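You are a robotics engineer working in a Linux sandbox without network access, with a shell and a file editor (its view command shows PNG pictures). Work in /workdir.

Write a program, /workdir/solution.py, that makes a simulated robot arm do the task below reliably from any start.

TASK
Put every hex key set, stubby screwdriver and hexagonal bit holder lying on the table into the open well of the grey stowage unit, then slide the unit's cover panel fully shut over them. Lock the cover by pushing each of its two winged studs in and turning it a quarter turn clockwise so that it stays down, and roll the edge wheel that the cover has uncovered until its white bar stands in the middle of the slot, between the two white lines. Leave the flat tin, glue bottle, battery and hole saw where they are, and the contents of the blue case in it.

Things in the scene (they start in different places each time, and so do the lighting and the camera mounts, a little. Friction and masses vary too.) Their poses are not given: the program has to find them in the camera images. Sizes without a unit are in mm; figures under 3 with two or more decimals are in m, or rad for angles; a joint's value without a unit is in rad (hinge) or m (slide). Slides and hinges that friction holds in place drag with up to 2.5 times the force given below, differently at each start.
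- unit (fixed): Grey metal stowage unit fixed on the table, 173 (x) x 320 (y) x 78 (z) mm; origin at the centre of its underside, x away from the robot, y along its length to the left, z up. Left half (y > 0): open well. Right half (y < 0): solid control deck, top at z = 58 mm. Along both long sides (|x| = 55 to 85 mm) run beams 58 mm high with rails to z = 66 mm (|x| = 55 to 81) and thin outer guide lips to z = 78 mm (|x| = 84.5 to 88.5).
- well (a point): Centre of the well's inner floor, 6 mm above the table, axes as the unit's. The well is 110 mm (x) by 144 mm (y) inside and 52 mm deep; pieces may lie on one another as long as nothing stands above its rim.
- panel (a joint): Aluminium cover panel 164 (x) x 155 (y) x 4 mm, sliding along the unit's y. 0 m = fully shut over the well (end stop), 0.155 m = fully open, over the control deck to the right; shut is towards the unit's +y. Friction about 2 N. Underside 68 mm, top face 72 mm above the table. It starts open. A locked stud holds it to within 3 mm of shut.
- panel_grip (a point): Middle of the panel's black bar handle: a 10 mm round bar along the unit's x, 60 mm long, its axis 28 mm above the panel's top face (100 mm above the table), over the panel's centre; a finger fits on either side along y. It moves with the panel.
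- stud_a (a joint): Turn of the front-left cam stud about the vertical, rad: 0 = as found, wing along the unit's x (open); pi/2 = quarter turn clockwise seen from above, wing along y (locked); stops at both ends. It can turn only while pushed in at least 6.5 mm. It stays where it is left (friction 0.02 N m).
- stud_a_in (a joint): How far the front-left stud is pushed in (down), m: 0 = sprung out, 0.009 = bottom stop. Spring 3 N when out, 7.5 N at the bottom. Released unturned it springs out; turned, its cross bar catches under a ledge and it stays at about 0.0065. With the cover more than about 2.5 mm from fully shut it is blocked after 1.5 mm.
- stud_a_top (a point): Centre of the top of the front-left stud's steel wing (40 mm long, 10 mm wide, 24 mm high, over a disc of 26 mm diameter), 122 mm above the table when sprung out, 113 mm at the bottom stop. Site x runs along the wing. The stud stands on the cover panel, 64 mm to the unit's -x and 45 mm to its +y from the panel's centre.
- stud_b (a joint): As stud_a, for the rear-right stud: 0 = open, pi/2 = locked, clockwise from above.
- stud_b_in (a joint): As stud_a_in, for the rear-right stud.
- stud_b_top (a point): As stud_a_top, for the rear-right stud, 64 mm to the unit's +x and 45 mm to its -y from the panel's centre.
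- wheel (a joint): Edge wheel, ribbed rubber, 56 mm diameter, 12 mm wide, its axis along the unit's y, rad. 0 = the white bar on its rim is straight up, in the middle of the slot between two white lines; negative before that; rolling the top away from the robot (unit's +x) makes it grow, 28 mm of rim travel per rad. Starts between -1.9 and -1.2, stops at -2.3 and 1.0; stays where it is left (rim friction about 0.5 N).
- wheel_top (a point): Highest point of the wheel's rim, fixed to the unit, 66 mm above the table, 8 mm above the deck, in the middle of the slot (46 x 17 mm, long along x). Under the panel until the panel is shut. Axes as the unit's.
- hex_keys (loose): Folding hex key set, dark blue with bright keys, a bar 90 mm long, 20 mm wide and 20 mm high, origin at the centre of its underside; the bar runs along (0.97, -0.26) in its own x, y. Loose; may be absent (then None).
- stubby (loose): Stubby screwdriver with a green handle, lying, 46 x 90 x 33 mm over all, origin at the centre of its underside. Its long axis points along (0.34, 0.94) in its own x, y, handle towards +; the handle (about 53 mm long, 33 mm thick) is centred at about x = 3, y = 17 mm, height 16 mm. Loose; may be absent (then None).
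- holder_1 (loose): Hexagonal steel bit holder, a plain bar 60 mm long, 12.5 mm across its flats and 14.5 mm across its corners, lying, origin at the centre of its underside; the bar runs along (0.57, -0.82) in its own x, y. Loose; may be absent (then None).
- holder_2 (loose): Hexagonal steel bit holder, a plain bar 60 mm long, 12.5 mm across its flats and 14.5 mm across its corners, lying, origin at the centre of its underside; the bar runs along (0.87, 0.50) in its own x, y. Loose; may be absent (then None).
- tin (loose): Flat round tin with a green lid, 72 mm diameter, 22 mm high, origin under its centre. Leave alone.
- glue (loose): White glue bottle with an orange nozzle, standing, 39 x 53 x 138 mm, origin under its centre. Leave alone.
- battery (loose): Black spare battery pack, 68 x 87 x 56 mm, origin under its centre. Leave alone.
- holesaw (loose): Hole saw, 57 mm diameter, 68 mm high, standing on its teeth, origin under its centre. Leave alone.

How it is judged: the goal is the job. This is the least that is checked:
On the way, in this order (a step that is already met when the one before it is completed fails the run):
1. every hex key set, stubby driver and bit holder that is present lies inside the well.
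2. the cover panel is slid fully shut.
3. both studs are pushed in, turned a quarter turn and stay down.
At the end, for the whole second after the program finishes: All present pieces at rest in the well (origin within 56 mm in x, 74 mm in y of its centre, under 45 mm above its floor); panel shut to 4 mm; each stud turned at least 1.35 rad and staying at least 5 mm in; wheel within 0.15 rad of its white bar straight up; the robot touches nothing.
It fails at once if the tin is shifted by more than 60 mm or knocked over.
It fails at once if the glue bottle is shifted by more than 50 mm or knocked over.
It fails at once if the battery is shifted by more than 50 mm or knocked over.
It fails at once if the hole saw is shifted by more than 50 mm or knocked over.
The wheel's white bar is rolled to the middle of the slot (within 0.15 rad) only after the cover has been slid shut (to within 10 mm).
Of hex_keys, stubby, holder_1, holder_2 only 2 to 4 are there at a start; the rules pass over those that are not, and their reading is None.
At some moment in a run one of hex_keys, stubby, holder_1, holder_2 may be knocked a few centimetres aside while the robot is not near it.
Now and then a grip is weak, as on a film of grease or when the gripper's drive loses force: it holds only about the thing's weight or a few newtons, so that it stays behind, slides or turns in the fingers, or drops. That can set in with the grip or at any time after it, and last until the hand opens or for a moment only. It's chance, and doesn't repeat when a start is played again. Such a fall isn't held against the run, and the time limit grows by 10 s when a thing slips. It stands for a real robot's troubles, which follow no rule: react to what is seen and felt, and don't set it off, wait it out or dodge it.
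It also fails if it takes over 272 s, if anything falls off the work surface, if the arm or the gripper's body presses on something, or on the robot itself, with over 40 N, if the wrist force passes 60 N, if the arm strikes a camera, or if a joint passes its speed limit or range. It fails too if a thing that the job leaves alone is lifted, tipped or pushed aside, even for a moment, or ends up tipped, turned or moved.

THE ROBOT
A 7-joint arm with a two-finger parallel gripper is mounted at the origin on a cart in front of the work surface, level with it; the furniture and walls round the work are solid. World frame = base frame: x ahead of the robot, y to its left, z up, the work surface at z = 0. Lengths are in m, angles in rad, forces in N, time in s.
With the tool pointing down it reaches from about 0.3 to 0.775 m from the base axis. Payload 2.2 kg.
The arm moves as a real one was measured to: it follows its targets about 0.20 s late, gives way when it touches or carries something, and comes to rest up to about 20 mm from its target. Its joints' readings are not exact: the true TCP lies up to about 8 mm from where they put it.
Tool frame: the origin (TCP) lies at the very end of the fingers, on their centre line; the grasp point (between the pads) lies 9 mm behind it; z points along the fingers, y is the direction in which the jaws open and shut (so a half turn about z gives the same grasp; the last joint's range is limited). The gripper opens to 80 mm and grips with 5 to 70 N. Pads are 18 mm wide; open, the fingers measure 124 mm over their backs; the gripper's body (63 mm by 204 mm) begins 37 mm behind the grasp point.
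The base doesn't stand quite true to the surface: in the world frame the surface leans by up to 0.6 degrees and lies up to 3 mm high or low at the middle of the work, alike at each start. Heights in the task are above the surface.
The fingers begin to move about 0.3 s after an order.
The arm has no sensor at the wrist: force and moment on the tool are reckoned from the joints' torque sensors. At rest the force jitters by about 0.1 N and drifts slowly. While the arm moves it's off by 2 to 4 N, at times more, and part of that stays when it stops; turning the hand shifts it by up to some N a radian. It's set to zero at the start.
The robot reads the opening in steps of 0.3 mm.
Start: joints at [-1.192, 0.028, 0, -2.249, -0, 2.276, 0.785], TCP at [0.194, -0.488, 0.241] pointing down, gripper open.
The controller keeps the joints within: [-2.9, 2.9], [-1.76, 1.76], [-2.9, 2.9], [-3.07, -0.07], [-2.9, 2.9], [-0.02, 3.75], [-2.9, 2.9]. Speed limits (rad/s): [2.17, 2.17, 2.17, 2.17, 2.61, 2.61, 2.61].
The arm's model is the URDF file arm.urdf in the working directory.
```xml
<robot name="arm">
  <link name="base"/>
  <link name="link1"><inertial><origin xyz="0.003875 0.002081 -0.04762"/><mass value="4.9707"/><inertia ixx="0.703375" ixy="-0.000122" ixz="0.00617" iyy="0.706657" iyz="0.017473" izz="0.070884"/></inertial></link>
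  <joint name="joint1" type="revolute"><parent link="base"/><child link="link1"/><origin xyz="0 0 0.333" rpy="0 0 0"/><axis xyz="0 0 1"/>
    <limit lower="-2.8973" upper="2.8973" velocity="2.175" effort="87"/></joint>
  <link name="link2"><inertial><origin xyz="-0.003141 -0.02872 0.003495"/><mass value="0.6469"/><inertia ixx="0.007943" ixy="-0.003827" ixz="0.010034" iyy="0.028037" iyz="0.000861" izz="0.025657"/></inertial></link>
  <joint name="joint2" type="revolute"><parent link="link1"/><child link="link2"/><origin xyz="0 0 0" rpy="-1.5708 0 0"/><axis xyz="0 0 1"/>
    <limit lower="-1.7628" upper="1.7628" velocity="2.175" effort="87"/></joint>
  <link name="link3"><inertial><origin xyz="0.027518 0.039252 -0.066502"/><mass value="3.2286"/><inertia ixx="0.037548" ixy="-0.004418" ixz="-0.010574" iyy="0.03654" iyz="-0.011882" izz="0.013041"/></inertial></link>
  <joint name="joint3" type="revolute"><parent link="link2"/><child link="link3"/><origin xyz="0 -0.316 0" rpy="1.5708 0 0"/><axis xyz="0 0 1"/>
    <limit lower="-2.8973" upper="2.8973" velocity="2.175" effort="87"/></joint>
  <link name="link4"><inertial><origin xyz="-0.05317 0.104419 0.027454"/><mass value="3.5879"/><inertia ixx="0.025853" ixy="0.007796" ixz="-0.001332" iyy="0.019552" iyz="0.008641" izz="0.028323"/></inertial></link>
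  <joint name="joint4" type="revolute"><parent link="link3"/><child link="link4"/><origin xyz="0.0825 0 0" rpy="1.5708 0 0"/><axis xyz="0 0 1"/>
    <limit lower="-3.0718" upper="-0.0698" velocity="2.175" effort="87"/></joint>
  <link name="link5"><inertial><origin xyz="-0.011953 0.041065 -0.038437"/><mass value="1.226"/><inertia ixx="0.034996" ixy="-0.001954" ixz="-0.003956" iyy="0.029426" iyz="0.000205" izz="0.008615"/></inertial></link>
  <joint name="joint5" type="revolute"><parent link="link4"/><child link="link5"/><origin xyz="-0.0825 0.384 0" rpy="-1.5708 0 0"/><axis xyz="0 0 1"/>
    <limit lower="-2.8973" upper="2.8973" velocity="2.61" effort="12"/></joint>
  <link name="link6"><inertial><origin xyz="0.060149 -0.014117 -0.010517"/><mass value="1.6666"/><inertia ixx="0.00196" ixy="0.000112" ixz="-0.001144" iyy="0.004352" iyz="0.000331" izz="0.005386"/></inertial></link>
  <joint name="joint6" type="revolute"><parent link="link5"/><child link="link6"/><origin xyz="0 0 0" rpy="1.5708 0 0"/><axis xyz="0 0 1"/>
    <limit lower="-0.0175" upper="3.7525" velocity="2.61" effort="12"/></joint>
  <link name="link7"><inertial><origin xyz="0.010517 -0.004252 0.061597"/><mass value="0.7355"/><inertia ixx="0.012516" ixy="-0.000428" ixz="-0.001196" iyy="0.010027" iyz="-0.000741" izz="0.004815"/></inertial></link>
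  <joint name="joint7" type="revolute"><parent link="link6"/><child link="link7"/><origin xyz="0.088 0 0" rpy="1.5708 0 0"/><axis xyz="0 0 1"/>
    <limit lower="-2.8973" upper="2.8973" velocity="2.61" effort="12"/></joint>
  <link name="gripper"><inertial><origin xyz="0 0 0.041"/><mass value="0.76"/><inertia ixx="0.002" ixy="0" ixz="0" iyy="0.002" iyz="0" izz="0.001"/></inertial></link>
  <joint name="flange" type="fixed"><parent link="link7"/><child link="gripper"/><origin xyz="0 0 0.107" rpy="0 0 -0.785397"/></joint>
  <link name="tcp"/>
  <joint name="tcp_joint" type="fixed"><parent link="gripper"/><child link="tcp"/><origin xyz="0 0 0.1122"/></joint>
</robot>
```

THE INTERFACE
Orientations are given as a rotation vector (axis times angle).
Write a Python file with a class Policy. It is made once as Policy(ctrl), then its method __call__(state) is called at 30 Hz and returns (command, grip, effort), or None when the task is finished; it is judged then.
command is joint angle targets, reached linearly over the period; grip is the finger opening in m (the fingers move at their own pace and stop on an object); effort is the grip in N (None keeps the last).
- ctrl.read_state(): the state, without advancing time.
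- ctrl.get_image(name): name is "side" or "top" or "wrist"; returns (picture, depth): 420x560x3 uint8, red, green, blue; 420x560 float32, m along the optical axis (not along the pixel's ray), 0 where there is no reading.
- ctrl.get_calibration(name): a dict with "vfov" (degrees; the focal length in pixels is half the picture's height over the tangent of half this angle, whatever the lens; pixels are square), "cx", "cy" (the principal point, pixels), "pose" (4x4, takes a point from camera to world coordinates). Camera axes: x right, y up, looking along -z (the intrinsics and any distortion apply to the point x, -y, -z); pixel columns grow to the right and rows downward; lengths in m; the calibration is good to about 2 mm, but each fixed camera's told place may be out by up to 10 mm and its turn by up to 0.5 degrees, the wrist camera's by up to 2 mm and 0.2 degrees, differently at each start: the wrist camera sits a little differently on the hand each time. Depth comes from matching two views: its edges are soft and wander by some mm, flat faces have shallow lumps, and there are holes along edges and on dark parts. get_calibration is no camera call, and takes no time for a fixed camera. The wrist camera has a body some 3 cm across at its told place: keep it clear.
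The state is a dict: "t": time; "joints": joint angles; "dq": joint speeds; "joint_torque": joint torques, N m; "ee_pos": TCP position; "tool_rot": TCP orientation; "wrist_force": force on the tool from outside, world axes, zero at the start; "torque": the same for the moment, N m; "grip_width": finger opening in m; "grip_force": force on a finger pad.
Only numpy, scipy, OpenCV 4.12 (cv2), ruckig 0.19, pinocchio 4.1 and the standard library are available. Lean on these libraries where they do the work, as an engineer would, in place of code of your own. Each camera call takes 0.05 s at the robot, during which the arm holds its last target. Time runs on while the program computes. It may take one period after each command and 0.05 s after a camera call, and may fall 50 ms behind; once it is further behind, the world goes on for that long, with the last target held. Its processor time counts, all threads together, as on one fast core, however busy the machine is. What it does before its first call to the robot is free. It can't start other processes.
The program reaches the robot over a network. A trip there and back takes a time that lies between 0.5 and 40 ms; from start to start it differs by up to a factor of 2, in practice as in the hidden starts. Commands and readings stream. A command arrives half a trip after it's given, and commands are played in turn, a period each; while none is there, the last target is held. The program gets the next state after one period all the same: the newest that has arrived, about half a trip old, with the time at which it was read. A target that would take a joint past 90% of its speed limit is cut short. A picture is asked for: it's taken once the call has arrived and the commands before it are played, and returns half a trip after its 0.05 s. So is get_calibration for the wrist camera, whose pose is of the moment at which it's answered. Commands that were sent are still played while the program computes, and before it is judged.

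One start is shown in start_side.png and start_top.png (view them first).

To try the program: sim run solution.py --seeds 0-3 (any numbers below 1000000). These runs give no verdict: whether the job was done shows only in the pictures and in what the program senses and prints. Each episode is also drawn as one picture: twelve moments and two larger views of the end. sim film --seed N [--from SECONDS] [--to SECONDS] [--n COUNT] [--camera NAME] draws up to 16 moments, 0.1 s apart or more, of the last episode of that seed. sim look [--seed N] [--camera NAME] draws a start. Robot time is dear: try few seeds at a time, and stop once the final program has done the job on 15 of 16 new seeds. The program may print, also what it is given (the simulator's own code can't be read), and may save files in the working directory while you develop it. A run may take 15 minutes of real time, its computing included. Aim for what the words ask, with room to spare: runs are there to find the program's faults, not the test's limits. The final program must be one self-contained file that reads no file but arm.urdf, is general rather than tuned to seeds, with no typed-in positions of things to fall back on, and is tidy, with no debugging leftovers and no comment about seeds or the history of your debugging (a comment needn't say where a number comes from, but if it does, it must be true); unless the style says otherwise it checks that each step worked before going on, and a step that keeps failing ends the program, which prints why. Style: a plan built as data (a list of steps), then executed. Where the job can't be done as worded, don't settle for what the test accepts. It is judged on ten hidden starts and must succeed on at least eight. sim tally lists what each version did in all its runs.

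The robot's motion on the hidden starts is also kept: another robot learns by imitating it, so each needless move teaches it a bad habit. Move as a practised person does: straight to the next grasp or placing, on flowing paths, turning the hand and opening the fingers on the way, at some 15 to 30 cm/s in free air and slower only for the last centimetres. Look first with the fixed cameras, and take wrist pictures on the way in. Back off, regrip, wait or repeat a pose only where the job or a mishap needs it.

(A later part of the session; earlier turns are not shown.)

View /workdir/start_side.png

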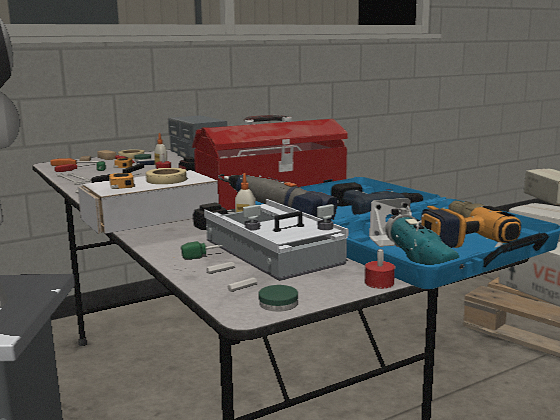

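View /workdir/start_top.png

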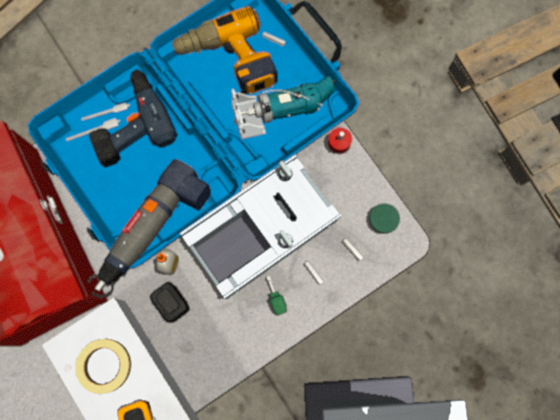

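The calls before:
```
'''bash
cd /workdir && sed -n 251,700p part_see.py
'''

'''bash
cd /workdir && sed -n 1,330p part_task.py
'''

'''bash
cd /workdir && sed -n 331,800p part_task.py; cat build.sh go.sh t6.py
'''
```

```text
        self.level(self.unit.translation)
        self.tilt, self.doubt = np.eye(3), 0.02

        heights = rasterise(self.to_local(points))
        holes = ndimage.distance_transform_edt(np.isnan(heights), return_indices=True)
        heights = cv2.medianBlur(np.where(holes[0] < 4, heights[tuple(holes[1])], -1).astype(np.float32), 5)
        flat = np.dstack([GRID, np.full(GRID_SHAPE, 0.012)]) @ self.unit.rotation.T + self.unit.translation
        colour = top.sample(flat)
        red, green, blue = np.moveaxis(colour, -1, 0)
        on_unit = unit_heights(COVER_OPEN) > 0
        beside_unit = ~grow(on_unit, 0.012)

        self.pieces, self.tin = [], np.full(2, np.inf)
        greens = is_green(colour) & beside_unit & (np.abs(heights) < 0.045)
        alien = (heights > 0.036) | (blue > 1.6 * red + 15) | (red > 1.8 * green + 15)
        alien = ndimage.binary_opening(alien & beside_unit & ~grow(greens, 0.008), iterations=2)
        for patch in blobs(greens & ~grow(alien, 0.01), 6e-4):
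            middle, yaw, _, width = measure_bar(GRID[patch])
            if width > 0.052:
                self.tin = middle
            else:
                self.pieces.append(Piece("stubby driver", middle, yaw))

        # The top camera rounds off narrow tops, so other things are taken to be taller than seen.
        self.others = grow((alien * np.maximum(1.25 * heights, 0.04)).astype(np.float32), 0.004)
        reach = np.linalg.norm(flat[..., :2], axis=-1)
        table = (heights > -0.03) & (reach > 0.3) & (reach < 0.78) & ~grow(alien, 0.025) & ~on_unit
        self.searched = table | on_unit
        self.seen = self.bare = np.zeros(GRID_SHAPE, bool)  # by the last wrist picture
        self.filling = np.zeros(GRID_SHAPE, np.float32)  # heights of what lies in the well
        eye = self.to_local(top.place.translation)
        hidden = on_unit[cells(GRID + (eye[:2] - GRID) * RIM / eye[2])]
        self._guess_bars(colour, heights, ~grow(~table | self.tin_cells() | hidden, 0.01))

    def _guess_bars(self, colour, heights, free):
        """Hex key sets are dark, raised bars; bit holders are bright and less red than the table."""
        red, green, _ = np.log(np.moveaxis(colour, -1, 0) + 5)
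        free[:, :25] = free[:, -25:] = False
        for piece in self.pieces:
            free &= ~bar_cells(piece.place, piece.yaw, 0.13, 0.05)
        fits = {"hex key set": find_bars([-green / 0.15, heights / 0.005], free, 0.022, 0.086),
                "bit holder": find_bars([green / 0.12, (green - red) / 0.012], free, 0.012, 0.05)}
        for _ in range(3):  # one hex key set and two bit holders at most
            kind = max(fits, key=lambda k: fits[k][0][free].max())
            score, yaw = fits[kind]
            peak = np.unravel_index(np.where(free, score, 0).argmax(), GRID_SHAPE)
            if score[peak] < 0.22:
                break
            around = bar_cells(GRID[peak], yaw[peak], 2.2 * SHAPES[kind].length, 0.075) & free
            place = np.average(GRID[around], axis=0, weights=np.maximum(score[around] - 0.6 * score[peak], 0))
            self.pieces.append(Piece(kind, place, yaw[peak], faint=score[peak] < 0.42))
            free &= ~around

    def tin_cells(self, margin=0.0):
        return (GRID[..., 0] - self.tin[0]) ** 2 + (GRID[..., 1] - self.tin[1]) ** 2 < (TIN_RADIUS + margin) ** 2

    def to_local(self, points):
        return (points - self.unit.translation) @ self.unit.rotation

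    def level(self, pivot):
        """Make the upright frame that moves are planned in.

        The unit seems tilted mostly because the joint readings are off. The hand must match
        that tilt, but its moves are true to the upright; both frames agree at the pivot.
        """
        self.yaw = np.arctan2(self.unit.rotation[1, 0], self.unit.rotation[0, 0])
        turn = pin.rpy.rpyToMatrix(0, 0, self.yaw)
        self.upright = pin.SE3(turn, pivot - turn @ self.to_local(pivot))
        self.tilt = self.unit.rotation @ turn.T

    def to_world(self, pose):
        rotation = self.tilt @ hand_rotation(self.yaw + pose[3], pose[4])
        return np.r_[self.upright.rotation @ pose[:3] + self.upright.translation, hand_angles(rotation)]

    def from_world(self, poses):
        return np.concatenate([(poses[..., :3] - self.upright.translation) @ self.upright.rotation,
                               poses[..., 3:5] - [self.yaw, 0]], -1)

    def register(self, points, tcp):
        """Refit the unit to a wrist picture's points."""
        guess = self.upright.inverse().act(tcp)
        self.unit = pin.SE3(self.unit.rotation, tcp - self.unit.rotation @ guess)
        local = self.to_local(points)
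        own = grow(self.others, 0.012)[cells(local[:, :2])] < 0.03
        own |= (np.abs(local[:, 0]) < 0.095) & (np.abs(local[:, 1]) < 0.17)
        sample = points[own][spread_sample(local[own], 1100)]
        if len(sample) > 100:
            scales = [0.02] * 6 + [0.01] * 3 if self.doubt > 0.01 else [0.008] * 4
            scales += [0.005] * 3 + [0.003] * 3
            self.unit = fit_unit(sample, self.unit, unit_boxes(self.cover, self.locked), scales, self.doubt)
            local = self.to_local(sample)
            if np.count_nonzero(IN_WELL[cells(local[:, :2])] & (np.abs(local[:, 2] - WELL_FLOOR) < 0.002)) > 100:
                self.doubt = 0.005
        self.level(tcp)

    def obstacles(self, margin, without=None):
        """Heights of everything the hand must keep off, widened by a margin."""
        filling = self.filling * ~without.footprint(0.006) if without else self.filling
        heights = np.maximum.reduce([unit_heights(self.cover, self.locked), self.others, filling,
                                     self.tin_cells() * np.float32(TIN_HEIGHT)])
        for piece in self.pieces:
            if piece is not without and not piece.faint:
                heights = np.maximum(heights, piece.footprint() * np.float32(piece.base + piece.shape.height))
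        return grow(heights, margin)

    def survey(self, local, colours):
        """Bring the well's filling and the list of unstowed pieces up to date; return those seen."""
        heights = rasterise(local)
        seen = ~np.isnan(heights)
        ground = grow(unit_heights(self.cover, self.locked), 0.004)
        inside = seen & IN_WELL & (ground < RIM)
        self.filling[inside] = np.where(heights > WELL_FLOOR + 0.004, heights, 0)[inside]

        green = ~np.isnan(rasterise(local[is_green(colours)]))
        relief = np.where(seen & self.searched, heights - ground, 0)
        lid = green & self.tin_cells(0.02) & (np.abs(heights - TIN_HEIGHT) < 0.003)
        lid = cv2.morphologyEx(lid.astype(np.uint8), cv2.MORPH_CLOSE, np.ones((3, 3), np.uint8))
        lid = cv2.morphologyEx(lid, cv2.MORPH_OPEN, np.ones((5, 5), np.uint8)) > 0
        if lid.sum() * CELL ** 2 > 0.85 * np.pi * TIN_RADIUS ** 2:
            self.tin = GRID[lid].mean(0)
        relief[self.tin_cells(0.002) | (green & self.tin_cells(0.02) & (relief < TIN_HEIGHT + 0.003))] = 0
        relief[IN_WELL & (heights < RIM - 0.016)] = 0
        self.seen, self.bare = seen, seen & (relief < 0.004)
        return self._merge(find_pieces(relief, heights, green))

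    def _share(self, mask, piece, radius):
        around = bar_cells(piece.place, 0, 2 * radius, 2 * radius) & self.searched
        return mask[around].mean() if around.any() else 1.0

    def is_bare(self, piece):
        """Whether the last picture showed nothing at a piece's place."""
        return self._share(self.bare, piece, 0.012) > 0.8

    def _merge(self, found):
        """Match fresh sightings to the known pieces, which may have been knocked aside."""
        missing, fresh = list(self.pieces), []
        pairs = [(np.linalg.norm(old.place - new.place), old, new) for old in missing for new in found]
        for distance, old, new in sorted(pairs, key=lambda pair: pair[0]):
            if old not in missing or new not in found:
                continue
            unmistakable = old.kind != "bit holder" or self._share(self.seen, old, 0.008) > 0.5
            if distance < 0.035 or (distance < 0.12 and old.kind == new.kind and unmistakable):
                missing.remove(old)
                found.remove(new)
                old.faint = False
                if new.whole or distance > 0.035:
                    vars(old).update(vars(new))
                if new.whole:
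                    fresh.append(old)
        fresh += [new for new in found if new.whole]
        for old in missing:
            twice = any(piece.footprint(0.008 if old.whole else 0.02)[cells(old.place)] for piece in fresh)
            unreal = not old.whole and (old.faint or self._share(self.seen, old, 0.06) > 0.75)
            if twice or (self.is_bare(old) and (unreal or IN_WELL[cells(old.place)])):
                self.pieces.remove(old)
        self.pieces += found
        return fresh


def find_pieces(relief, heights, green):
    """Pieces in a map of heights over the ground, tallest first so that touching ones come apart."""
    pieces, relief = [], relief.copy()

    def add(piece, patch):
        piece.yaw *= piece.whole  # a part of a piece does not tell its direction
        pieces.append(piece)
        relief[piece.footprint(0.003) | grow(patch, 0.004)] = 0

    def stubby_yaw(handle, middle, yaw):
        offsets = GRID[(relief > 0.008) & ~grow(handle, 0.004)] - middle
        along, away = offsets @ heading(yaw), np.linalg.norm(offsets, axis=1)
        near = (away < 0.07) & (np.abs(along) > 0.9 * away)
        blade = max((offsets[near & (along * s > 0)] for s in (1, -1)), key=len)
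        return np.arctan2(*np.median(blade, axis=0)[::-1]) if len(blade) > 8 else yaw

    # Fallen pieces that lie on the unit, lean on it or stand above the well's rim.
    for patch in blobs(relief > 0.006, 1e-4):
        top = np.nanpercentile(heights[patch], 95)
        if top < 0.042:
            continue
        middle, yaw, length, width = measure_bar(GRID[patch])
        in_well = IN_WELL[patch].mean() > 0.5
        astray = top > RIM + 0.003 if in_well else length > 0.04 and np.all(np.abs(middle) < [0.14, 0.2])
        if astray and length < 0.11 and 0.008 < width < 0.05:
            kind = "hex key set" if length > 0.072 or width > 0.018 else "bit holder"
            if (patch & green).sum() > 0.3 * patch.sum():
                kind, (middle, yaw, _, _) = "stubby driver", measure_bar(GRID[patch & green])
                yaw = stubby_yaw(patch & green, middle, yaw)
            level = np.nanpercentile(heights[patch & bar_cells(middle, yaw, 0.016, 0.05)], 70)
            add(Piece(kind, middle, yaw, max(0.0, level - SHAPES[kind].height), whole=True), patch)
        relief[patch] = 0

    for patch in blobs(green & (relief > 0.012), 3e-4):
        middle, yaw, length, width = measure_bar(GRID[patch])
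        if width < 0.048 and np.percentile(relief[patch], 90) > 0.025:
            yaw = stubby_yaw(patch, middle, yaw)
            add(Piece("stubby driver", middle + 0.002 * heading(yaw), yaw, whole=length > 0.042 and width > 0.02), patch)

    for kind, level, least_width in (("hex key set", 0.0155, 0.012), ("bit holder", 0.006, 0.009)):
        for patch in blobs((relief > level) & ~green, 2e-4):
            middle, yaw, length, width = measure_bar(GRID[patch])
            if 0.022 < length < 0.11 and least_width < width < 0.036:
                add(Piece(kind, middle, yaw, whole=length > SHAPES[kind].length - 0.012), patch)
    return pieces


def find_handle(points):
    """The cover's y, by the top of its handle."""
    x, y, z = points.T
    top = (np.abs(x) < 0.03) & (np.abs(y) < 0.1) & (np.abs(z - HANDLE_HEIGHT - 0.005) < 0.004)
    if top.sum() < 20:
        raise Failed("the handle is not to be seen")
    return np.median(y[top])


def read_stud(points, place):
    """Middle of a stud's wing, its clockwise turn, and how far it is pushed in."""
    near = points[(np.linalg.norm(points[:, :2] - place, axis=1) < 0.027) & (np.abs(points[:, 2] - STUD_TOP + 0.002) < 0.012)]
    if len(near) < 30:
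        raise Failed("the stud is not to be seen")
    top = np.percentile(near[:, 2], 85)
    middle, yaw, length, _ = measure_bar(near[near[:, 2] > top - 0.003, :2])
    return middle if length > 0.034 else place, half_turn(-yaw - np.pi / 4) + np.pi / 4, STUD_TOP - top


def is_locked(turn, depth):
    return turn > 1.45 and depth > 0.004


def find_wheel(points):
    """Where the wheel stands out of the deck."""
    x, y, z = points.T
    raised = (np.abs(x) < 0.048) & (y > -0.152) & (y < -0.005) & (z > RIM + 0.0035) & (z < WHEEL_TOP + 0.004)
    patches = blobs(grow(~np.isnan(rasterise(points[raised])), 0.004), 3e-4)
    if not patches:
        raise Failed("the wheel is not to be seen")
    return np.percentile(GRID[max(patches, key=np.sum)], [2, 98], axis=0).mean(0)


def read_wheel(brightness, place):
    """The wheel's place, centred on the nearer white line, and the white bar's angle (None if out of sight).

    brightness gives the picture's brightness at a 2-D array of points in the unit's frame.
    """
    def stripes(x, y, z):
        """How far thin stripes along y stand out on a surface, in log brightness."""
        image = np.log(brightness(np.dstack(np.broadcast_arrays(x, y[:, None], z))) + 4)
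        return image - ndimage.grey_opening(image, size=(1, 33))

    def middle(profile, positions):
        top = (profile > 0.5 * profile.max()) & (np.abs(np.arange(len(profile)) - profile.argmax()) < 20)
        return np.average(positions[top], weights=profile[top])

    xs, y = place[0] + 0.00025 * np.arange(-60, 61), place[1]
    plate = stripes(xs, y - np.linspace(0.009, 0.017, 9), RIM + 0.001)
    line = ndimage.uniform_filter1d(np.percentile(plate, 70, axis=0), 7)
    if line.max() < 0.3:
        raise Failed("the white lines are not to be seen")
    x = middle(line, xs)

    angles = np.linspace(-0.8, 0.8, 161)
    rim = stripes(x + WHEEL_RADIUS * np.sin(angles), y + np.linspace(-0.003, 0.003, 7),
                  WHEEL_TOP - WHEEL_RADIUS * (1 - np.cos(angles)))
    profile = ndimage.uniform_filter1d(np.median(rim, axis=0), 9)
    return np.array([x, y]), middle(profile, angles) if profile.max() > 1.1 else None
```

```text


# ---------------------------------------------------------------------------- planning

GRASP_POINT = np.array([0.0, 0.0, -0.009])
FAST, NEAR, CREEP = 0.27, 0.16, 0.025  # top speeds in free air, close to things, and into a contact
BERTHS = {"stubby driver": 0.106, "hex key set": 0.076, "bit holder": 0.056}  # favoured y in the well


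def lattice(*axes):
    return np.stack(np.meshgrid(*axes), -1).reshape(-1, 3)


def hand_points(opening, camera):
    """Points on the fingers, the gripper's body and the camera, in the tool frame."""
    parts = [lattice([-0.009, 0, 0.009], np.outer([-1, 1], opening / 2 + np.array([0, thickness])).ravel(), [z])
             for z, thickness in ((0, 0.013), (-0.018, 0.014), (-0.028, 0.02), (-0.038, 0.025))]
    along = np.linspace(-0.102, 0.102, 19)
    parts += [lattice(np.linspace(-0.0315, 0.0315, 6), along, [-0.041]),
              lattice([-0.034, 0.034], along, [-0.06, -0.085]),
              lattice([-0.016, 0, 0.016], [-0.03, -0.016, 0, 0.016], [-0.02]) @ camera.rotation.T + camera.translation]
    return np.concatenate(parts)


def lowest_heights(poses, points, obstacles):
    """For each pose, the least fingertip height at which the points clear the obstacles."""
    placed = points @ hand_rotation(poses[:, 3], poses[:, 4]).transpose(0, 2, 1)
    return (obstacles[cells(placed[..., :2] + poses[:, None, :2])] - placed[..., 2]).max(1)


@dataclass
class Load:
    """A piece in the hand: the ends of its axis in the tool frame, front end first."""
    piece: Piece
    ends: np.ndarray
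    width: float = 0.0

    def has_gone(self, state):
        closed_by = self.width - state["grip_width"]
        return closed_by > 0.6 * self.width or (closed_by > 0.003 and state["grip_force"] < 1)

    def points(self):
        shape = self.piece.shape
        axis = np.linspace(*self.ends, 11)[:, None]
        return (axis + lattice([0], [-shape.width / 2, 0, shape.width / 2], [shape.height / 2])).reshape(-1, 3)


Grasp = namedtuple("Grasp", "pose opening speed load")

# Ever tighter ways to grip: the margin kept from other things, the jaws' spare opening, the speed, and
# how far the hand may be twisted, slid along the piece (in lengths of it) and set off to its side.
Fit = namedtuple("Fit", "margin room speed twists slides offsets")
FITS = (Fit(0.006, 0.032, NEAR, (0, 0.15), (0, 0.14), (0,)),
        Fit(0.004, 0.016, 0.08, (0, 0.15, 0.3), (0, 0.14, 0.26), (0,)),
        Fit(0.002, 0.012, 0.04, (0, 0.15, 0.3), (0, 0.14, 0.26, 0.36), (0, 0.003)))
LEANS = (0, 0.1, 0.2, 0.28, 0.36, 0.44, -0.2)


def plan_grasp(scene, piece, camera):
    """The roomiest, most upright and centred grasp that keeps hand and camera off everything else."""
    shape, along = piece.shape, half_turn(piece.yaw)
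    x, y, _ = scene.upright.act(np.r_[piece.place, 0])
    last_joint = np.pi / 4 + np.arctan2(y, x) - scene.yaw  # at a yaw of zero
    yaws = [yaw for yaw in (along, along - np.pi, along + np.pi) if abs(last_joint - yaw) < 2.45 and abs(yaw) < 2.2]
    grip_length = STUBBY_HANDLE if piece.kind == "stubby driver" else shape.length
    choices = []
    for fit in FITS:
        either_way = (np.union1d(values, np.negative(values)) for values in (fit.twists, fit.slides, fit.offsets))
        yaw, lean, twist, slide, offset = (a.ravel() for a in np.meshgrid(yaws, LEANS, *either_way))
        xy = piece.place + (grip_length * slide * heading(yaw) + offset * heading(yaw + np.pi / 2)
                            + 0.009 * np.sin(lean) * heading(yaw + twist)).T
        wanted = piece.base + np.maximum(shape.grip_height, 0.009 * np.abs(np.sin(lean)) + 0.0015)
        poses = np.c_[xy, wanted, yaw + twist, lean]
        needed = lowest_heights(poses, hand_points(shape.width + fit.room, camera), scene.obstacles(fit.margin, piece))
        poses[:, 2] = np.maximum(wanted, needed)
        too_high = poses[:, 2] - wanted
        cost = (np.abs(lean) + 2.5 * np.abs(twist) + 2.2 * np.abs(slide) + 50 * np.abs(offset)
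                + 0.3 * np.abs(yaw) + 300 * too_high)
        k = cost.argmin()
        choices.append((too_high[k], poses[k], twist[k], fit))
        if too_high[k] < 0.002:
            break
    _, pose, twist, fit = min(choices, key=lambda choice: choice[0])
    middle = np.r_[piece.middle, piece.base + shape.height / 2]
    ends = middle + np.outer([0.5, -0.5], np.r_[heading(pose[3] - twist), 0]) * shape.length
    ends = (ends - pose[:3]) @ hand_rotation(*pose[3:])
    return Grasp(pose, shape.width + fit.room, fit.speed, Load(piece, ends * [1, 0, 1]))


def plan_release(scene, load, camera):
    """The lowest pose over a free part of the well, leaving room for the pieces still to come."""
    shape = load.piece.shape
    opening = shape.width + 0.012
    centred = -load.ends[:, 0].mean()
    shift, y = (a.ravel() for a in np.meshgrid([0, -0.004, 0.004], np.arange(0.041, 0.12, 0.003)))
    poses = np.c_[centred + shift, y, np.zeros((len(y), 3))]
    poses[:, 2] = np.maximum(lowest_heights(poses, hand_points(opening, camera), scene.obstacles(0.004)),
                             lowest_heights(poses, load.points(), scene.obstacles(0.002)) + 0.002)
    taken = scene.filling.copy()
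    for kind in {piece.kind for piece in scene.pieces if not piece.faint} - {load.piece.kind}:
        taken[bar_cells([0, BERTHS[kind]], 0, 0.1, SHAPES[kind].width)] += 2 * SHAPES[kind].height
    under = load.points()[:, :2] * [1, -1] + poses[:, None, :2]
    beneath = taken[cells(under)]
    cost = (poses[:, 2] + beneath.max(1) + beneath.mean(1) + 2 * np.abs(shift)
            + 0.15 * np.abs(y - BERTHS[load.piece.kind]))
    return poses[cost.argmin()], opening


# ---------------------------------------------------------------------------- the job

# lead_in sets off towards a step's start while the step before is still being checked.
Step = namedtuple("Step", "name lead_in action arguments tries")
MOST_STEPS = 16


class Policy:
    def __init__(self, ctrl):
        self.ctrl, self.arm = ctrl, Arm()
        self.load, self.wheel, self.ahead = None, None, 0.0
        # The fingers take up their next opening only once they are clear of what they let go.
        self.opening_when_clear, self.clear_height = None, 0.0
        self.job = self.run()

    def __call__(self, state):
        self.arm.update(state)
        try:
            next(self.job)
        except StopIteration:
            return None
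        except Hopeless as reason:
            print("Stopped:", reason)
            return None
        if self.opening_when_clear is not None and self.here()[2] > self.clear_height:
            self.arm.opening, self.opening_when_clear = self.opening_when_clear, None
        ahead, self.ahead = self.ahead, 0.0
        return self.arm.command(ahead), self.arm.opening, self.arm.effort

    def make_plan(self):
        """The steps on the unit; those that stow the pieces go in front as the pieces are found."""
        return ([Step("shut the cover", self.head_for_handle, self.shut_cover, (), 4)]
                + [Step(f"lock stud {name}", self.head_for_stud, self.lock_stud, (name,), 4) for name in STUDS]
                + [Step("centre the wheel", self.head_for_wheel, self.centre_wheel, (), 3)])

    def plan_pieces(self):
        """Put a step for each unstowed piece at the head of the plan: sure ones first, then the nearest."""
        here = self.here()[:2]
        pieces = sorted(self.scene.pieces, key=lambda piece: (piece.faint, np.linalg.norm(piece.place - here)))
        planned = [step.arguments[0] for step in self.plan if step.action == self.stow]
        if set(pieces) != set(planned):
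            self.plan = ([Step(f"stow the {piece.kind}", self.head_for_piece, self.stow, (piece,), 6) for piece in pieces]
                         + [step for step in self.plan if step.action != self.stow])

    def run(self):
        self.first_look()
        self.plan = self.make_plan()
        for _ in range(MOST_STEPS):
            self.plan_pieces()
            if not self.plan:
                yield from self.follow()
                print("Done.")
                return
            yield from self.execute(self.plan.pop(0))
        raise Hopeless("pieces keep turning up outside the well")

    def execute(self, step):
        for attempt in range(1, step.tries + 1):
            try:
                return (yield from step.action(*step.arguments))
            except Failed as reason:
                print(f"Try {attempt} to {step.name}: {reason}")
        yield from self.follow()
        raise Hopeless(f"could not {step.name} in {step.tries} tries")

    def lead_on(self):
        """Set off for the next step."""
        self.plan_pieces()
        self.plan[0].lead_in(*self.plan[0].arguments)

    # ---- looking

    def first_look(self):
        self.lens = self.ctrl.get_calibration("wrist")
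        self.mount = self.tool_place(self.arm.state["joints"]).inverse() * pin.SE3(np.array(self.lens["pose"]))
        lens = self.ctrl.get_calibration("top")
        self.scene = Scene(Picture(*self.ctrl.get_image("top"), lens, pin.SE3(np.array(lens["pose"]))))

    def tool_place(self, joints):
        pin.forwardKinematics(self.arm.model, self.arm.data, np.asarray(joints, float))
        return pin.updateFramePlacement(self.arm.model, self.arm.data, self.arm.tcp).copy()

    def look(self):
        """Take a wrist picture without stopping and refit the unit.

        Gives the scene's points in the unit's frame and their colours. The work is spread
        over a few periods so that the commands keep flowing.
        """
        self.ahead = 0.04  # the target is held during the exposure
        yield
        before = self.arm.state
        images = self.ctrl.get_image("wrist")
        after = self.ctrl.read_state()
        self.arm.update(after)
        yield
        motion = CubicHermiteSpline(*([s[key] for s in (before, after)] for key in ("t", "joints", "dq")))
        tool = self.tool_place(motion(after["t"] - EXPOSURE))
        self.picture = Picture(*images, self.lens, tool * self.mount)
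        points, colours = self.picture.points(2, 0.02)
        in_tool = (points - tool.translation) @ tool.rotation
        loose = (in_tool[:, 0] > 0.016) | (in_tool[:, 2] > 0.006)
        points, colours, in_tool = points[loose], colours[loose], in_tool[loose]
        self.scene.register(points, tool.translation)
        local = self.scene.to_local(points)
        if self.load:
            ground = grow(np.maximum(unit_heights(self.scene.cover), self.scene.filling), 0.008)
            carried = ((np.abs(in_tool[:, 1]) < 0.03) & (np.linalg.norm(in_tool - GRASP_POINT, axis=1) < 0.085)
                       & (local[:, 2] > np.maximum(ground[cells(local[:, :2])], 0.03) + 0.006))
            self.follow_load(in_tool[carried])
            local, colours = local[~carried], colours[~carried]
        yield
        return local, colours

    def look_for_pieces(self):
        return self.scene.survey(*(yield from self.look()))

    def follow_load(self, points):
        """Note if the piece has slid or turned in the fingers."""
        ends = self.load.ends
        pivot = np.array([0, 0, np.interp(0, ends[::-1, 0], ends[::-1, 2])])
        arms = (points - pivot) * [1, 0, 1]
        reach = np.linalg.norm(arms, axis=1)
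        if len(reach) < 40:
            return
        tip = np.median(arms[reach > np.percentile(reach, 99) - 0.002], axis=0)
        tip += np.array([-tip[2], 0, tip[0]]) / np.linalg.norm(tip) * min(self.load.piece.shape.height / 2, 0.006)
        self.dbg('load tip', tip + pivot, 'planned', ends[0])
        if np.linalg.norm(pivot + tip - ends[0]) > 0.01:
            length = self.load.piece.shape.length
            self.load.ends = pivot + np.array([tip, tip - length * tip / np.linalg.norm(tip)])

    def dbg(self, *a):
        pass

    # ---- moving

    def here(self):
        """The fingertips' measured position in the unit's frame."""
        return self.scene.upright.inverse().act(np.array(self.arm.state["ee_pos"], float))

    def aim(self):
        """The pose at which the path so far ends."""
        return self.scene.from_world(self.arm.goal)

    def force(self):
        return self.scene.upright.rotation.T @ self.arm.state["wrist_force"]

    def go(self, pose, speed, overlap=0.0):
        self.arm.move(self.scene.to_world(np.asarray(pose, float)), speed, overlap)

    def shift(self, change, speed, overlap=0.0):
        self.arm.move(self.arm.goal + np.r_[self.scene.upright.rotation @ change, 0, 0, 0], speed, overlap)

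    def travel(self, pose, speed=FAST, without=None):
        """Queue strokes up, across and down to a pose, overlapped as far as the obstacles allow."""
        arm, scene = self.arm, self.scene
        start, goal = arm.goal, scene.to_world(np.asarray(pose, float))
        across = Stroke((goal - start) * [1, 1, 0, 1, 1, 1], FAST)
        distance = np.linalg.norm(across.change[:2])
        shares = np.linspace(0, 1, 4 + int(across.duration * 14))
        passing = across.time_to(shares)

        if distance < 0.012 and np.abs(across.change[3:]).max() < 0.35:
            needed = np.full(len(shares), -np.inf)
        else:
            points = hand_points(max(arm.opening, self.opening_when_clear or 0), self.mount)
            points = np.r_[points, self.load.points()] if self.load else points
            margin = 0.012 if distance > 0.06 else 0.004
            poses = scene.from_world(start + np.outer(shares, across.change))
            needed = lowest_heights(poses, points, scene.obstacles(margin + scene.doubt - 0.005, without))
            needed += margin + scene.upright.translation[2]
        cruise = max(needed.max(), start[2], goal[2])
        up = np.eye(6)[2]
        if cruise > start[2] + 1e-4:
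            arm.move(start + (cruise - start[2]) * up, FAST, 0.45)

        starts = arm.soonest + np.arange(0, 5, PERIOD)
        clear = (arm.pose_at(starts[:, None] + passing)[..., 2] >= needed - 0.002).all(1)
        across.start = starts[(clear | (starts >= arm.end)).argmax()]

        # The last centimetres down are straight.
        needed = np.where((1 - shares) * (distance + 0.03 * abs(across.change[3])) > 0.005, np.maximum(needed, min(cruise, goal[2] + 0.035)), needed)
        down = Stroke((goal[2] - cruise) * up, speed)
        fallen = (cruise - needed) / max(cruise - goal[2], 1e-6)
        down.start = max(arm.soonest, arm.end - 0.42, across.end - min(0.65, down.duration),
                         (across.start + passing - down.time_to(fallen))[fallen < 1].max(initial=0))
        arm.strokes += [across, down]

    def land(self, pose, speed=NEAR, without=None):
        """Travel to a pose at which the fingertips may touch, creeping over the last millimetres."""
        self.travel(np.add(pose, [0, 0, 0.005, 0, 0]), speed, without)
        self.shift([0, 0, -0.005], CREEP, 0.2)

    def rise_to(self, height):
        self.shift([0, 0, max(0.0, height - self.aim()[2])], FAST, 0.3)

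    def follow(self, until=None, early=0.0, limit=np.inf):
        """Run the path up to a time, by default its end; False if it stopped on pressing down harder than limit."""
        until = (self.arm.end if until is None else until) - early
        rest = self.force()[2]
        while self.arm.clock < until:
            if self.load and self.load.has_gone(self.arm.state):
                raise Failed("it slipped out of the fingers")
            if self.force()[2] - rest > limit:
                self.arm.stop(0.1)
                self.shift([0, 0, self.here()[2] - self.aim()[2]], NEAR, 1.0)
                return False
            yield
        return True

    def path_ahead(self):
        times = np.arange(self.arm.clock, max(self.arm.end, self.arm.clock) + PERIOD, PERIOD)
        return times, self.scene.from_world(self.arm.pose_at(times))

    def time_near(self, distance, height=None):
        """When the path comes within a distance of its end, and under a height, for good."""
        times, poses = self.path_ahead()
        height = min(height, poses[:, 2].max() - 0.003) if height else np.inf
        away = (np.linalg.norm(poses[:, :2] - poses[-1, :2], axis=1) > distance) | (poses[:, 2] > height)
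        return times[away][-1] if away.any() else times[0]

    def time_leaving(self, height):
```

```text
        """When the path reaches a height or starts to leave sideways."""
        times, poses = self.path_ahead()
        gone = (poses[:, 2] > height) | (np.linalg.norm(poses[:, :2] - poses[0, :2], axis=1) > 0.006)
        return times[gone][0] if gone.any() else times[-1]

    def close(self, effort):
        """Close the fingers as the path ends and give the width at which they stop."""
        arm = self.arm
        height = self.aim()[2]
        if not (yield from self.follow(early=0.45, limit=12)) and self.here()[2] > height + 0.005:
            yield from self.back_off(arm.opening, height + 0.1, "the hand touched something on the way down")
        arm.opening, arm.effort = 0.0, effort
        ordered, widths = arm.clock, deque([np.inf], 2)
        while arm.clock < ordered + 1.8:
            yield
            widths.append(arm.state["grip_width"])
            if np.ptp(widths) < 0.0005 and (arm.state["grip_force"] > 0.8 * effort or arm.clock > ordered + 1.3):
                break
        return arm.state["grip_width"]

    def release(self, opening):
        """Open the fingers and wait until they have let go."""
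        arm = self.arm
        arm.opening = opening
        until, free = arm.clock + 1.2, min(arm.state["grip_width"] + 0.003, opening - 0.002)
        while arm.clock < until and arm.state["grip_width"] < free:
            yield
        self.clear_height = self.here()[2] + 0.025

    def back_off(self, opening, height, reason):
        yield from self.release(opening)
        self.rise_to(height)
        raise Failed(reason)

    # ---- pieces

    def head_for_piece(self, piece, height=0.045):
        grasp = plan_grasp(self.scene, piece, self.mount)
        self.opening_when_clear = grasp.opening
        self.travel(np.r_[grasp.pose[:2], max(piece.base + height, grasp.pose[2] + 0.035), grasp.pose[3:]], without=piece)

    def stow(self, piece):
        grasp = yield from self.approach(piece)
        if grasp is None:
            return
        yield from self.pick(grasp)
        filling = self.scene.filling.copy()
        try:
            yield from self.put_in_well()
        except Failed as reason:
            print(f"The {piece.kind}: {reason}")
        else:
            self.lead_on()
            yield from self.follow(self.time_leaving(0.1), early=0.05)
            yield from self.look_for_pieces()
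            if self.has_arrived(filling):
                return
        yield from self.find_again(piece, filling)

    def approach(self, piece):
        """Come down towards a piece, looking on the way. Gives its grasp, or None if it is not there."""
        if np.linalg.norm(self.here()[:2] - piece.place) > 0.42:
            self.head_for_piece(piece, 0.17)
            yield from self.follow(self.time_near(0.05))
            yield from self.look_for_pieces()
        if piece not in self.scene.pieces:
            return None
        self.head_for_piece(piece)
        yield from self.follow(self.time_near(0.03, piece.base + 0.14))
        for height in (0.14, 0.23, 0.14, None):
            if piece in (yield from self.look_for_pieces()):
                return plan_grasp(self.scene, piece, self.mount)
            if piece not in self.scene.pieces:
                return None
            if height:
                self.dbg('look again', piece)
                self.arm.stop()
                self.travel(np.r_[piece.place, piece.base + height, 0, 0])
                yield from self.follow(early=0.25)
        if piece.whole and not self.scene.is_bare(piece):
            raise Failed("it cannot be made out")
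        print(f"No {piece.kind} lies where one seemed to be, nor near there.")
        self.scene.pieces.remove(piece)
        return None

    def pick(self, grasp):
        piece = grasp.load.piece
        self.dbg('grasp', piece, grasp.pose, grasp.opening)
        if grasp.pose[2] > piece.base + 0.75 * piece.shape.height:
            self.rise_to(piece.base + 0.14)
            raise Failed("there is no room to grip it")
        self.arm.opening, self.opening_when_clear = grasp.opening, None
        self.land(grasp.pose, grasp.speed, piece)
        width = yield from self.close(40)
        self.dbg('closed', width, self.here() - grasp.pose[:3], self.force())
        if not 0.6 * piece.shape.width < width < piece.shape.width + 0.012:
            yield from self.back_off(grasp.opening, piece.base + 0.14, f"the fingers closed to {width * 1000:.0f} mm")
        self.scene.pieces.remove(piece)
        self.scene.filling[piece.footprint(0.006)] = 0
        self.load = grasp.load
        self.load.width = width

    def put_in_well(self):
        pose, _ = plan_release(self.scene, self.load, self.mount)
        over_rim = lowest_heights(pose[None], self.load.points(), np.full(GRID_SHAPE, RIM + 0.012))[0]
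        self.travel(np.r_[pose[:2], over_rim, pose[3:]])
        yield from self.follow(self.time_near(0.055 if self.scene.doubt > 0.01 else 0.08))
        yield from self.look_for_pieces()
        pose, opening = plan_release(self.scene, self.load, self.mount)
        self.dbg('release', pose)
        self.travel(pose, NEAR)
        yield from self.follow(early=0.42, limit=8)
        self.load = None
        yield from self.release(opening)
        self.dbg('released', self.here() - pose[:3], self.force())

    def has_arrived(self, before):
        """Whether something new lies in the well."""
        new = self.scene.filling > np.maximum(grow(before, 0.002), WELL_FLOOR) + 0.006
        self.dbg('new area', new.sum() * 4)
        return bool(blobs(new, 1.2e-4))

    def find_again(self, piece, filling):
        """Look for a piece that fell: it is either in the well after all, or to be picked up again."""
        self.arm.stop()
        self.load, self.opening_when_clear, self.clear_height = None, 0.07, 0.06
        known, fell = list(self.scene.pieces), self.here()[:2]
        for x, y, z in [(*fell, 0.15 if self.here()[2] < 0.09 else 0.2), (-0.05, 0.12, 0.3), (-0.08, -0.1, 0.3)]:
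            self.travel([x, y, z, 0, 0])
            yield from self.follow(early=0.2)
            yield from self.look_for_pieces()
            new = [p for p in self.scene.pieces if p not in known]
            if new:
                found = min(new, key=lambda p: (p.kind != piece.kind, np.linalg.norm(p.place - fell)))
                vars(piece).update(vars(found))
                self.scene.pieces[self.scene.pieces.index(found)] = piece
                raise Failed("it does not lie in the well")
            if self.has_arrived(filling):
                return
        if not IN_WELL[cells(fell)]:
            raise Hopeless(f"the {piece.kind} fell and is nowhere to be seen")
        print(f"The {piece.kind} was let go over the well and is not outside it, so the others hide it.")

    # ---- cover

    def handle_grip(self):
        return np.array([0, self.scene.cover, HANDLE_HEIGHT + GRASP_POINT[2], 0, 0])

    def head_for_handle(self):
        self.opening_when_clear = 0.04
        self.travel(self.handle_grip() + [0, 0, 0.025, 0, 0])

    def shut_cover(self):
        scene, arm = self.scene, self.arm
        self.head_for_handle()
        yield from self.follow(self.time_near(0.06))
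        scene.cover = find_handle((yield from self.look())[0])
        self.travel(self.handle_grip(), NEAR)
        width = yield from self.close(25)
        self.dbg('handle', width, self.here(), scene.cover)
        if not 0.006 < width < 0.016:
            yield from self.back_off(0.04, 0.14, "the fingers missed the handle")

        # Slide most of the way, then creep on with a firm push until the end stop holds the hand back.
        rest, start = self.force()[1], self.here()[1]
        self.shift([0, max(0.0, COVER_SHUT - scene.cover - 0.009), 0], 0.18)
        creeping, track = arm.end - 0.2, deque([-np.inf], 5)
        self.shift([0, 0.024, 0], CREEP, 0.25)
        while arm.clock < arm.end and self.force()[1] > rest - 25:
            arm.push = scene.upright.rotation @ [0, 7.0 if arm.clock > creeping else 2.5, 0]
            track.append(self.here()[1])
            if arm.clock > creeping + 0.3 and np.ptp(track) < 0.0003:
                break
            yield
        self.dbg('slid', self.here()[1] - start, self.force()[1] - rest, arm.end - arm.clock)
        arm.stop(0.1)
        yield from self.let_up(0.04, 1)
        scene.cover += self.here()[1] - start
        if scene.cover < COVER_SHUT - 0.009:
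            yield from self.back_off(0.04, 0.14, f"it stopped {(COVER_SHUT - scene.cover) * 1000:.0f} mm short")
        scene.cover = COVER_SHUT

    def let_up(self, opening, axis):
        """Stop pushing along one of the unit's axes, stay where the hand is, and let go."""
        self.arm.opening = opening
        yield from self.follow(self.arm.clock + 0.1)
        self.arm.push = np.zeros(3)
        self.shift(np.eye(3)[axis] * (self.here() - self.aim()[:3]), NEAR, 1.0)
        yield from self.release(opening)

    # ---- studs

    def stud_place(self, name):
        return np.add(STUDS[name], [0, self.scene.cover])

    def head_for_stud(self, name):
        self.opening_when_clear = 0.036
        self.travel(np.r_[self.stud_place(name), STUD_TOP + 0.012, 0, 0])

    def lock_stud(self, name):
        scene, arm = self.scene, self.arm
        self.head_for_stud(name)
        yield from self.follow(self.time_near(0.025))
        place, turn, depth = read_stud((yield from self.look())[0], self.stud_place(name))
        self.dbg('stud', name, place - self.stud_place(name), turn, depth, 'cover', scene.cover)
        if is_locked(turn, depth):
            scene.locked.add(name)
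            return
        if turn < 0.2:
            turn = depth = 0.0
        self.travel(np.r_[place, STUD_TOP - depth - 0.02, -turn, 0], NEAR)
        width = yield from self.close(45)
        if not 0.007 < width < 0.015:
            yield from self.back_off(0.036, 0.15, "the fingers missed the wing")

        start, rest = self.here()[2] + depth, self.force()[2]
        self.shift([0, 0, start - 0.01 - self.aim()[2]], 0.02)
        arm.push = np.array([0, 0, -11.0])
        while arm.clock < arm.end + 0.7 and (self.here()[2] > start - 0.008 or self.force()[2] < rest + 7):
            yield
        self.dbg('pushed', width, start - self.here()[2], self.force())
        if self.here()[2] > start - 0.005:
            yield from self.let_up(0.036, 2)
            yield from self.shut_cover()
            raise Failed("it was blocked, as the cover was not quite shut")
        self.go(np.r_[self.aim()[:3], -np.pi / 2 - 0.02, 0], FAST, 1.0)
        yield from self.follow(early=0.25)
        self.dbg('turned', start - self.here()[2], self.force(), arm.state['torque'], arm.state['grip_width'])
        arm.opening = 0.036
        yield from self.follow(early=0.1)
        yield from self.let_up(0.036, 2)

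        scene.locked.add(name)
        self.rise_to(0.14)
        self.lead_on()
        yield from self.follow(self.time_leaving(0.13), early=0.05)
        _, turn, depth = read_stud((yield from self.look())[0], self.stud_place(name))
        self.dbg('stud', name, turn, depth)
        if not is_locked(turn, depth):
            scene.locked.discard(name)
            arm.stop()
            raise Failed(f"it stands at {turn:.2f} rad, {depth * 1000:.1f} mm in")

    # ---- wheel

    def head_for_wheel(self):
        """Go over the middle of the deck with the fingertips side by side along the wheel's rim."""
        self.opening_when_clear = 0.0
        self.travel([-0.015, COVER_OPEN, WHEEL_TOP + 0.04, -np.pi / 2, 0])

    def look_at_wheel(self):
        """Find the wheel and give the white bar's angle, or None while it is out of sight."""
        points, _ = yield from self.look()
        unit = self.scene.unit
        brightness = lambda local: self.picture.sample(local @ unit.rotation.T + unit.translation).mean(-1)
        self.wheel, angle = read_wheel(brightness, find_wheel(points))
        self.dbg('wheel', self.wheel, angle)
        return angle

    def centre_wheel(self):
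        self.head_for_wheel()
        yield from self.follow(self.time_near(0.04))
        angle = yield from self.look_at_wheel()
        blind_rolls = iter([1.45, 0.7, 0.7])  # the bar starts out of sight, 1.2 to 1.9 rad short
        for _ in range(7):
            if angle is not None and abs(angle) < 0.06:
                return
            roll = next(blind_rolls, -1.2) if angle is None else -angle
            yield from self.roll_wheel(roll * WHEEL_RADIUS)
            angle = yield from self.look_at_wheel()
        raise Failed("the white bar will not come to the middle")

    def roll_wheel(self, length):
        """Draw the closed fingertips over the top of the wheel by a length along x, and lift them."""
        arm = self.arm
        edge = max(0.0, abs(length) / 2 - 0.012)  # how far the fingertips start short of the top
        height = WHEEL_TOP - WHEEL_RADIUS + np.sqrt(WHEEL_RADIUS ** 2 - edge ** 2)
        self.land(np.r_[self.wheel - [length / 2, 0], height, -np.pi / 2, 0])
        yield from self.follow(early=0.3)
        arm.push = np.array([0, 0, -4.0])
        yield from self.follow()
        self.dbg('on wheel', self.here(), self.force())
        self.shift([length + (0.0006 if length > 0 else -0.0024), 0, 0], 0.06)  # allowing for the arm's lost motion
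        yield from self.follow(early=0.1)
        self.dbg('rolled', self.here(), self.force())
        arm.push = np.zeros(3)
        self.shift([0, 0, 0.04], NEAR)
        yield from self.follow(early=0.2)
cat part_arm.py part_see.py part_task.py | python3 -c "
import sys,re
s=sys.stdin.read().replace('    def dbg(self, *a):\n        pass\n\n','')
print(''.join(l for l in s.splitlines(True) if 'self.dbg(' not in l).rstrip())" > solution.py
cat part_arm.py part_see.py part_task.py > body.py; cat body.py $2 dev_tail.py > dev.py
sim run dev.py --seeds $1 > out.txt 2>&1; cat out.txt
awk '/^seed [0-9]+:/{s=$2;gsub(":","",s)} /LOG/{system("mv "$2" d/r"s".pkl")}' out.txt
import pickle
exec(open('part_arm.py').read()+open('part_see.py').read().replace("            free &= ~around","            free &= ~around;self.pieces[-1].score=score[peak]").replace('< 0.22:','< 0.17:'))
for s in [*range(1,21),*range(101,141)]:
    r,dep,cal=pickle.load(open(f'd/g{s}.pkl','rb'))['top'];S=Scene(Picture(r,dep,cal,pin.SE3(cal['pose'])))
    w=[(p.kind[:3],*(p.place*1e3).round().tolist(),round(float(p.score),2)) for p in S.pieces if getattr(p,'score',1)<.45]
    print(s,len(S.pieces),w or '',end=' | ')
    assert np.isfinite(S.tin).all()
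```

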